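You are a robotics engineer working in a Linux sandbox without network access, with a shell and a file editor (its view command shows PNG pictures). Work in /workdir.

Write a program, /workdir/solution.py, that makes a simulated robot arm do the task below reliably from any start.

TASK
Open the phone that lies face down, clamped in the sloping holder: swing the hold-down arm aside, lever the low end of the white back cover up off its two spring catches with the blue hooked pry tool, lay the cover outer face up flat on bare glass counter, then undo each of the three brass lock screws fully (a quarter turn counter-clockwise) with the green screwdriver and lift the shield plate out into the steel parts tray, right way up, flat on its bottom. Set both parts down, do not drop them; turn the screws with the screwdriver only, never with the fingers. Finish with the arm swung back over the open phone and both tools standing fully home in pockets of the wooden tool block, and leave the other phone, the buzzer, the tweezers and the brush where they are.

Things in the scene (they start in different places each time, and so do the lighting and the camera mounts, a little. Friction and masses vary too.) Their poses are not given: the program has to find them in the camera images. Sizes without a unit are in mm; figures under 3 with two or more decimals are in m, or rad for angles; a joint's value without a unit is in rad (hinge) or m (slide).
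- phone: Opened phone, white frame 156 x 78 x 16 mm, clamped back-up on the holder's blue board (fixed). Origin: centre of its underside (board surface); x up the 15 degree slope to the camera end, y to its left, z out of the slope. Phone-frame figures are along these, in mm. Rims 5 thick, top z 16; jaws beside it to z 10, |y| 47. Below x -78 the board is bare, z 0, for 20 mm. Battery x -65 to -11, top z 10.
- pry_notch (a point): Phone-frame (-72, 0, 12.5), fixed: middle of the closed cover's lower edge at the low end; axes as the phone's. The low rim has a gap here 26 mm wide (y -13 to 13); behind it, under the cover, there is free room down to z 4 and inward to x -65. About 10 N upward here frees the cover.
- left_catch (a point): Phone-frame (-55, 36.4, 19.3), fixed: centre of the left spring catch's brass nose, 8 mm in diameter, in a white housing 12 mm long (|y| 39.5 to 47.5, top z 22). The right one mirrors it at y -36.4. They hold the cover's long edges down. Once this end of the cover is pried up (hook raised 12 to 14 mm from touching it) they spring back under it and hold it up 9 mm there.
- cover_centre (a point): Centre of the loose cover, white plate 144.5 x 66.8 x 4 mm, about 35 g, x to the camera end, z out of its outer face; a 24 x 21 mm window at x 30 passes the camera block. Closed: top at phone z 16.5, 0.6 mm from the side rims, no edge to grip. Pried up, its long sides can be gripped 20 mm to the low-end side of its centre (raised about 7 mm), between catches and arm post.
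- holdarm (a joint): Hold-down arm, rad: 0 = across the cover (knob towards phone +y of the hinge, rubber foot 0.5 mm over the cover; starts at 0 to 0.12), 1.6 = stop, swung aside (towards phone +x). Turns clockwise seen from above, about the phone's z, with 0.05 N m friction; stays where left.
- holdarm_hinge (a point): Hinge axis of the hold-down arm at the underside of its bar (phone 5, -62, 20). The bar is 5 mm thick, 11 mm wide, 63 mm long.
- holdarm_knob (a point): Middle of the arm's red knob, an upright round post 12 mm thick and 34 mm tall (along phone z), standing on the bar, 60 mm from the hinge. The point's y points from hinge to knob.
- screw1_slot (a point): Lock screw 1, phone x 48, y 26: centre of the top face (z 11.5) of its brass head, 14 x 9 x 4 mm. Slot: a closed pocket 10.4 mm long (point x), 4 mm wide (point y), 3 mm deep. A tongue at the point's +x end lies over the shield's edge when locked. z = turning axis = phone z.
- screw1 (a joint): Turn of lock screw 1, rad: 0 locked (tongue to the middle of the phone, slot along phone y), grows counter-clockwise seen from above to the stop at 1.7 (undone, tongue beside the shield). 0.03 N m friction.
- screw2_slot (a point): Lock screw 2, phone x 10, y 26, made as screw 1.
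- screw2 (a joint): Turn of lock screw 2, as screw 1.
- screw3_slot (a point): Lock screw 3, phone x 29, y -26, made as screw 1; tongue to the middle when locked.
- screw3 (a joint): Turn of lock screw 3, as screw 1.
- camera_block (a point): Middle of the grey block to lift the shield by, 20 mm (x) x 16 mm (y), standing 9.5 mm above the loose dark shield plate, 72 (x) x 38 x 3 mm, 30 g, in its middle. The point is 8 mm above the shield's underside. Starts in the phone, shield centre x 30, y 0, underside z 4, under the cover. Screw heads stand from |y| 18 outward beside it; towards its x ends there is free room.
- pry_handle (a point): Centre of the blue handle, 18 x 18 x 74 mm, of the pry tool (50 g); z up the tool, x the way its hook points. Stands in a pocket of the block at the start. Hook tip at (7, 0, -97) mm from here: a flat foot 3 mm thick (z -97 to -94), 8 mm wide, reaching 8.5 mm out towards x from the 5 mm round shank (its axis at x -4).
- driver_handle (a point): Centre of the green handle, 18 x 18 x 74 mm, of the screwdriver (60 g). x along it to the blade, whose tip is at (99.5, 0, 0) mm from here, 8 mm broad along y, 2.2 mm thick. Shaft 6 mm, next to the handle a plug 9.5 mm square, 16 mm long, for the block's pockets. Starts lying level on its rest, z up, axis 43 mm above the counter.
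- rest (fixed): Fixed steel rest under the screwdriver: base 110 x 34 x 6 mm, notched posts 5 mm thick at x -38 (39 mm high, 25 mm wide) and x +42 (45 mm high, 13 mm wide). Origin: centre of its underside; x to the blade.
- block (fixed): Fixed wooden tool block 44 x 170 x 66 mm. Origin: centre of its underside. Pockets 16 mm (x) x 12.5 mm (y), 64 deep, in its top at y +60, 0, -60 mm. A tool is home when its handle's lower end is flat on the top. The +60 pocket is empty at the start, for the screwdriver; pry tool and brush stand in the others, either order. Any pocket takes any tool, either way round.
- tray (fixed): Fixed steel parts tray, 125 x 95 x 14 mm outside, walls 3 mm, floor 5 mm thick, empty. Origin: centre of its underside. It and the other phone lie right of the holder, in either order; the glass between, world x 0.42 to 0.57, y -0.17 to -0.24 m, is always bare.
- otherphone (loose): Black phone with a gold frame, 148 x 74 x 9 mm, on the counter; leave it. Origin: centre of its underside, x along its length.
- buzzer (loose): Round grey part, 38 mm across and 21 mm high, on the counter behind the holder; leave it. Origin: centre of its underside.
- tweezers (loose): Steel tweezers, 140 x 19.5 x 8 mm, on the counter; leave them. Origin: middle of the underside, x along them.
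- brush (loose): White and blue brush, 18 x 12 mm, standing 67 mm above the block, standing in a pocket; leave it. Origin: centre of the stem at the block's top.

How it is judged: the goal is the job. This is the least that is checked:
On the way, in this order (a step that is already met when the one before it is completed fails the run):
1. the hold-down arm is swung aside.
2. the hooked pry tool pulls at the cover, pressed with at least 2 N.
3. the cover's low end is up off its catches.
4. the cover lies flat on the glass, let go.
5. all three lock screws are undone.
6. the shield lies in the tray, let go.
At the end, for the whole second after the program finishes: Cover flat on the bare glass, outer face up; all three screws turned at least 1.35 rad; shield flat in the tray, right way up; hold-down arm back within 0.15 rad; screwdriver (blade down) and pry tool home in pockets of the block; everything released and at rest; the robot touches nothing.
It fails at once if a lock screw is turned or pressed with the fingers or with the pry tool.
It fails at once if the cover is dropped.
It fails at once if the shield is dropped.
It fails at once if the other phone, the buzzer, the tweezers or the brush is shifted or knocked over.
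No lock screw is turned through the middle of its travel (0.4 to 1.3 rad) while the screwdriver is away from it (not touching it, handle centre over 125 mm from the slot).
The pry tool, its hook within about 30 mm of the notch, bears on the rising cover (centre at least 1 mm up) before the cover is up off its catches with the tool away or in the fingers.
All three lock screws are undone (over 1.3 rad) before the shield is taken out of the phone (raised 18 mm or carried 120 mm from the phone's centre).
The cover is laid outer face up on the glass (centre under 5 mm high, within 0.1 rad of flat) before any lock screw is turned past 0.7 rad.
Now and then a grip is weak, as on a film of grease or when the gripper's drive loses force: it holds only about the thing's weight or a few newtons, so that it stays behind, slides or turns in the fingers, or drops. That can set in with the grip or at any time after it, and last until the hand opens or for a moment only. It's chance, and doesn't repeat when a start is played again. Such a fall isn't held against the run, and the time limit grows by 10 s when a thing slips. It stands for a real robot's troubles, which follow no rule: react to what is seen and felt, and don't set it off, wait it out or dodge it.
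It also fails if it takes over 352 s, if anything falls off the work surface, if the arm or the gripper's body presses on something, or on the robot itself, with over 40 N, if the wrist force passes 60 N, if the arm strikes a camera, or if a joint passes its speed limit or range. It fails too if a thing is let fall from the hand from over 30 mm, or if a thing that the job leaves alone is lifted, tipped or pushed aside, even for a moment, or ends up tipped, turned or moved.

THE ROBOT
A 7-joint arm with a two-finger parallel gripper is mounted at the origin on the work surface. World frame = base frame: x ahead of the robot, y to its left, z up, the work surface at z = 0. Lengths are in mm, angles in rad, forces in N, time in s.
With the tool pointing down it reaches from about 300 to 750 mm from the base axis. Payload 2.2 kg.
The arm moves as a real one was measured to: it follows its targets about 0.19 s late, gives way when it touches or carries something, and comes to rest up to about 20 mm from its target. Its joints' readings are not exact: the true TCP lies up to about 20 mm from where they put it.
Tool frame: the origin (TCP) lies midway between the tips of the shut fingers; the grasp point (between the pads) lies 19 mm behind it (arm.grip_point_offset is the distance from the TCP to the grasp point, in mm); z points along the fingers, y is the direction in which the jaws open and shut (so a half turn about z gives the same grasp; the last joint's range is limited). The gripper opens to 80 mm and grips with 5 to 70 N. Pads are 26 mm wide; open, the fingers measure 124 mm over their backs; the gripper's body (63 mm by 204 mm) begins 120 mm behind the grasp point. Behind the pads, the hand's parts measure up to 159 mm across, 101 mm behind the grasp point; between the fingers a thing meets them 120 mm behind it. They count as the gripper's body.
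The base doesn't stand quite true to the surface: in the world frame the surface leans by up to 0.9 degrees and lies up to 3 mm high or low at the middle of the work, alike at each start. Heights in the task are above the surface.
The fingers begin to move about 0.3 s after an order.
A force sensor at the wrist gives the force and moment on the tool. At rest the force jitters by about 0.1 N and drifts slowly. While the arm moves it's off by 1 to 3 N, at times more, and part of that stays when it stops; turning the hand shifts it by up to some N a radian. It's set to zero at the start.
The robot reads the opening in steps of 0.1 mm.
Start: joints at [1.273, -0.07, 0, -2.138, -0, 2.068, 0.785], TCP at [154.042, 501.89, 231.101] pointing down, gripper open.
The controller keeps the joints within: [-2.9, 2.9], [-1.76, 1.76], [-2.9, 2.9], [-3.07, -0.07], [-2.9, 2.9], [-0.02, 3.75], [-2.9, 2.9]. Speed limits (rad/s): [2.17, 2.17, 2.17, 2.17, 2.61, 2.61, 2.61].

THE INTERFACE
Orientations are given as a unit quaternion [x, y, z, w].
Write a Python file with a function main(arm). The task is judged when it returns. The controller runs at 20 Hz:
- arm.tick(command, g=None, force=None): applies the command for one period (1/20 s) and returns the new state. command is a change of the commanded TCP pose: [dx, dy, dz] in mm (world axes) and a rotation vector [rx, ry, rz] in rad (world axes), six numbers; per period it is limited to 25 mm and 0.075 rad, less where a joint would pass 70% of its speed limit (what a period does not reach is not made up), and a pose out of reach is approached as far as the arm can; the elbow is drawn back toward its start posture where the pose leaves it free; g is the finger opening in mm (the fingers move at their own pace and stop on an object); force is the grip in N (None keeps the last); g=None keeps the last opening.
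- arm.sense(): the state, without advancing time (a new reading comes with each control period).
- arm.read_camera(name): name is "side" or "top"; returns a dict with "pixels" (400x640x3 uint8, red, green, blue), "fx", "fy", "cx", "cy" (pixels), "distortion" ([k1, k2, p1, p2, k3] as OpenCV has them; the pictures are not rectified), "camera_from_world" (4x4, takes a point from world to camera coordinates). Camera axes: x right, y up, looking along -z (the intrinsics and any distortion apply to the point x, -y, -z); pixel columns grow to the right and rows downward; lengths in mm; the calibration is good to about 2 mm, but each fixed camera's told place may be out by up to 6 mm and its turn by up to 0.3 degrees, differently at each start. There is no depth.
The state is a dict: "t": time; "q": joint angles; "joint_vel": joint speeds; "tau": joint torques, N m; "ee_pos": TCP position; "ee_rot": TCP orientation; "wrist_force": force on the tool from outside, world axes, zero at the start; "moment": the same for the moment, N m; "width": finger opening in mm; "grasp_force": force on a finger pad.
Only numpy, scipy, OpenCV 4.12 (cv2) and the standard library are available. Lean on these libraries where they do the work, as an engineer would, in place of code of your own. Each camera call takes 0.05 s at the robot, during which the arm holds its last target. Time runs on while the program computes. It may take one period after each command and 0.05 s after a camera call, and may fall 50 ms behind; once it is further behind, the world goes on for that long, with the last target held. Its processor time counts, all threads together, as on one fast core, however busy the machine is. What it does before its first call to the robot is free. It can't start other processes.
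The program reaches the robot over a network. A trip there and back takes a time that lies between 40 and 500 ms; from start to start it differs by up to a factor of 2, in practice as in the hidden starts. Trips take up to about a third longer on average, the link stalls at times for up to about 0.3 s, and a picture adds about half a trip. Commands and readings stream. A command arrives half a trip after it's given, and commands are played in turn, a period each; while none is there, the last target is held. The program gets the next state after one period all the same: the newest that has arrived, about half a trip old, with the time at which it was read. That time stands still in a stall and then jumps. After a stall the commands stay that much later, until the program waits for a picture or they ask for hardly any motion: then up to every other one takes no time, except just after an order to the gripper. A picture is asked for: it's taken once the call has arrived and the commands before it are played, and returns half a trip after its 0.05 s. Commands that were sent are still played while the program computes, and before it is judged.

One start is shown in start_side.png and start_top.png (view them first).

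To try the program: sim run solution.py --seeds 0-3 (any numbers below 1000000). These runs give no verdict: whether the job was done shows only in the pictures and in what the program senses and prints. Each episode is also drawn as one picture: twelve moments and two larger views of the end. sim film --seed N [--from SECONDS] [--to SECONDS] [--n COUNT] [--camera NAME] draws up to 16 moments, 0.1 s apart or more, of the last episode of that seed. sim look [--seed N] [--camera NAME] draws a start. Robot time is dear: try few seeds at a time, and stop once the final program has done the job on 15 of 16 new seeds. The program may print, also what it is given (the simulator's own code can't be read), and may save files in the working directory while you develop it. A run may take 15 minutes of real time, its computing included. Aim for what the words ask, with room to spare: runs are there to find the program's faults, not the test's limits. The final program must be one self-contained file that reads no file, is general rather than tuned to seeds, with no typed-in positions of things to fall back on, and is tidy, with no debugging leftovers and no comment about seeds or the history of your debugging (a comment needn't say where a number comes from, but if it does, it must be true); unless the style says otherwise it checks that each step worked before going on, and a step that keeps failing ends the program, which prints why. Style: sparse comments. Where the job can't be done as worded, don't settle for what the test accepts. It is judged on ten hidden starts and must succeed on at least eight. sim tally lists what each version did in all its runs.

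View /workdir/start_side.png

View /workdir/start_top.png

```bash
cd /workdir; ls -la; sim --help; sim run --help; sim film --help; sim look --help; nproc; python3 -V
```

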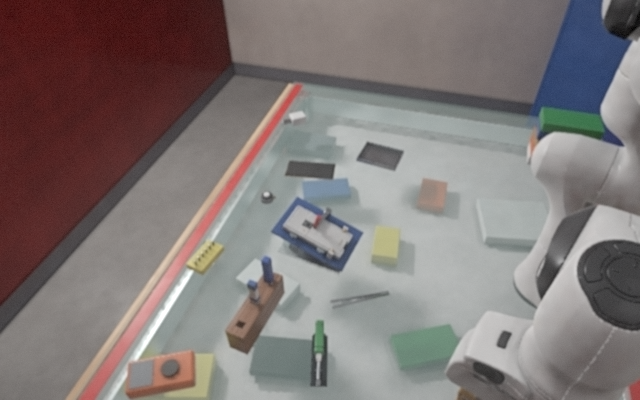

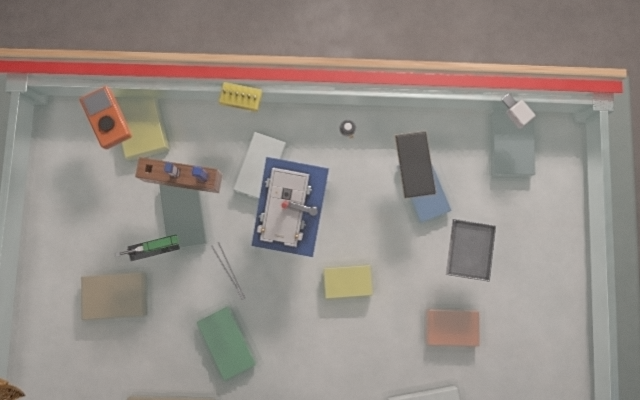

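```text
total 612
drwxr-xr-x  3 agent agent   4096 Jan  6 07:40 .
drwxr-xr-x 23 root  root    4096 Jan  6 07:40 ..
drwxr-xr-x  2 agent agent   4096 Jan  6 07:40 pics
-rw-r--r--  1 agent agent 323591 Jan  1  1970 start_side.png
-rw-r--r--  1 agent agent 283226 Jan  1  1970 start_top.png
usage: sim [-h] {run,look,film,tally} ...

positional arguments:
  {run,look,film,tally}

options:
  -h, --help            show this help message and exit
usage: sim run [-h] [--seeds SEEDS] [--film] program

positional arguments:
  program

options:
  -h, --help     show this help message and exit
  --seeds SEEDS
  --film
usage: sim film [-h] [--seed SEED] [--from START] [--to STOP] [--n N]
                [--camera CAMERA]

options:
  -h, --help       show this help message and exit
  --seed SEED
  --from START
  --to STOP
  --n N
  --camera CAMERA
usage: sim look [-h] [--seed SEED] [--camera CAMERA]

options:
  -h, --help       show this help message and exit
  --seed SEED
  --camera CAMERA
4
Python 3.13.15
```

```bash
cd /workdir; mkdir -p d; cat > dump.py <<'E'
import numpy as np, cv2, pickle, time, os
def main(arm):
    s=arm.sense(); print(s)
    out={}
    for n in ('top','side'):
        out[n]=[arm.read_camera(n) for i in range(4)]
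        c=out[n][0]
        print(n,{k:v for k,v in c.items() if k!='pixels'})
    print(arm.sense()['t'], [a for a in dir(arm) if not a.startswith('_')], arm.grip_point_offset)
    k=len(os.listdir('d'))
    pickle.dump(out,open('d/s%d_%d.pkl'%(k,os.getpid()),'wb'))
E
time sim run dump.py --seeds 0-1; ls d pics; sim look --seed 2; sim tally; python3 -c "import matplotlib" ; pip list 2>/dev/null
```

```text
seed 0: ran (3.65 s)
  peaks (forces smoothed over 0.04 s; joint_speed as a share of its limit): {'wrist_N': 0.03, 'joint_speed': 0.0}
  printed:
    {'t': 0.0, 'q': array([ 1.27298662e+00, -6.64205438e-02,  2.60849448e-05, -2.13752159e+00,
           -1.04021257e-05,  2.06801555e+00,  7.85025761e-01]), 'joint_vel': array([-0.00069364, -0.00109458, -0.00037489,  0.00040384,  0.00062135,
            0.00085239,  0.00020632]), 'tau': array([-6.29812188e-02, -2.87103676e+01, -3.29749562e-02,  2.28216326e+01,
            5.61777574e-01,  2.42106652e+00, -2.50614376e-02]), 'ee_pos': array([154.00659363, 501.78918634, 229.3952606 ]), 'ee_rot': array([ 0.80418249,  0.59438047, -0.0012374 ,  0.00092138]), 'wrist_force': array([0., 0., 0.]), 'moment': array([-0.00376118, -0.00243287, -0.00565742]), 'grasp_force': 0.0, 'width': 80.556}
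    top {'fx': 551.0438804359252, 'fy': 551.0438804359252, 'cx': 327.03807137818404, 'cy': 195.6693866078258, 'distortion': array([-0.03073984,  0.        ,  0.        ,  0.        ,  0.        ]), 'camera_from_world': array([[-7.31112435e-03, -9.99960060e-01, -5.14054048e-03,
            -3.76906682e+01],
           [ 9.87414781e-01, -8.03137073e-03,  1.57947927e-01,
            -5.84500878e+02],
           [-1.57982904e-01, -3.92106872e-03,  9.87434062e-01,
            -1.13840836e+03],
           [ 0.00000000e+00,  0.00000000e+00,  0.00000000e+00,
             1.00000000e+00]])}
    side {'fx': 453.0963984072391, 'fy': 453.0963984072391, 'cx': 318.5696719200423, 'cy': 201.92271151150518, 'distortion': array([-0.01426611,  0.        ,  0.        ,  0.        ,  0.        ]), 'camera_from_world': array([[-9.39812046e-01, -3.41532693e-01,  1.04277906e-02,
             5.28350479e+02],
           [ 2.40342373e-01, -6.39053358e-01,  7.30647897e-01,
            -2.27460732e+02],
           [-2.42876229e-01,  6.89177934e-01,  6.82674822e-01,
            -1.03436808e+03],
           [ 0.00000000e+00,  0.00000000e+00,  0.00000000e+00,
             1.00000000e+00]])}
    2.275 ['MotionError', 'grip_point_offset', 'read_camera', 'sense', 'tick'] 18.9
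seed 1: ran (3.32 s)
  peaks (forces smoothed over 0.04 s; joint_speed as a share of its limit): {'wrist_N': 0.03, 'joint_speed': 0.0}
  printed:
    {'t': 0.0, 'q': array([ 1.27300307e+00, -6.64054642e-02,  3.13799221e-06, -2.13753797e+00,
           -5.75399440e-06,  2.06805908e+00,  7.84993238e-01]), 'joint_vel': array([-0.00060346, -0.00086557,  0.00080163,  0.00093731,  0.00069876,
            0.00038431,  0.000383  ]), 'tau': array([-5.32427817e-02, -2.86379044e+01,  1.86075572e-03,  2.29078920e+01,
            6.26326891e-01,  2.44889747e+00, -2.61960167e-02]), 'ee_pos': array([154.01013573, 501.79342413, 229.38354137]), 'ee_rot': array([ 0.8041754 ,  0.59439007, -0.00123423,  0.00091551]), 'wrist_force': array([0., 0., 0.]), 'moment': array([ 0.0055828 , -0.01277318,  0.00377908]), 'grasp_force': 0.0, 'width': 80.556}
    top {'fx': 551.0438804359252, 'fy': 551.0438804359252, 'cx': 327.03807137818404, 'cy': 195.6693866078258, 'distortion': array([-0.03073984,  0.        ,  0.        ,  0.        ,  0.        ]), 'camera_from_world': array([[-1.99069743e-02, -9.99740743e-01, -1.10525664e-02,
            -1.51817677e+01],
           [ 9.85824744e-01, -2.14694902e-02,  1.66399022e-01,
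            -5.80765982e+02],
           [-1.66593175e-01, -7.58339237e-03,  9.85996555e-01,
            -1.15705989e+03],
           [ 0.00000000e+00,  0.00000000e+00,  0.00000000e+00,
             1.00000000e+00]])}
    side {'fx': 453.0963984072391, 'fy': 453.0963984072391, 'cx': 318.5696719200423, 'cy': 201.92271151150518, 'distortion': array([-0.01426611,  0.        ,  0.        ,  0.        ,  0.        ]), 'camera_from_world': array([[-9.50412538e-01, -3.10358041e-01, -1.98467442e-02,
             5.38721359e+02],
           [ 1.99892363e-01, -6.58528065e-01,  7.25523143e-01,
            -1.97387482e+02],
           [-2.38241580e-01,  6.85579079e-01,  6.87911532e-01,
            -1.05745682e+03],
           [ 0.00000000e+00,  0.00000000e+00,  0.00000000e+00,
             1.00000000e+00]])}
    1.9583 ['MotionError', 'grip_point_offset', 'read_camera', 'sense', 'tick'] 18.9
2 run
d:
s0_863.pkl
s1_864.pkl

pics:
picture: /workdir/pics/look_1.png
version 1, dump.py: 2 runs, on seeds 0-1; peak wrist force 0 N, highest fall 0 mm, largest shift of a thing to be left alone 0 mm
The program as it stands hasn't run.

real	0m5.637s
user	0m0.031s
sys	0m0.004s
Traceback (most recent call last):
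  File "<string>", line 1, in <module>
    import matplotlib
ModuleNotFoundError: No module named 'matplotlib'
```

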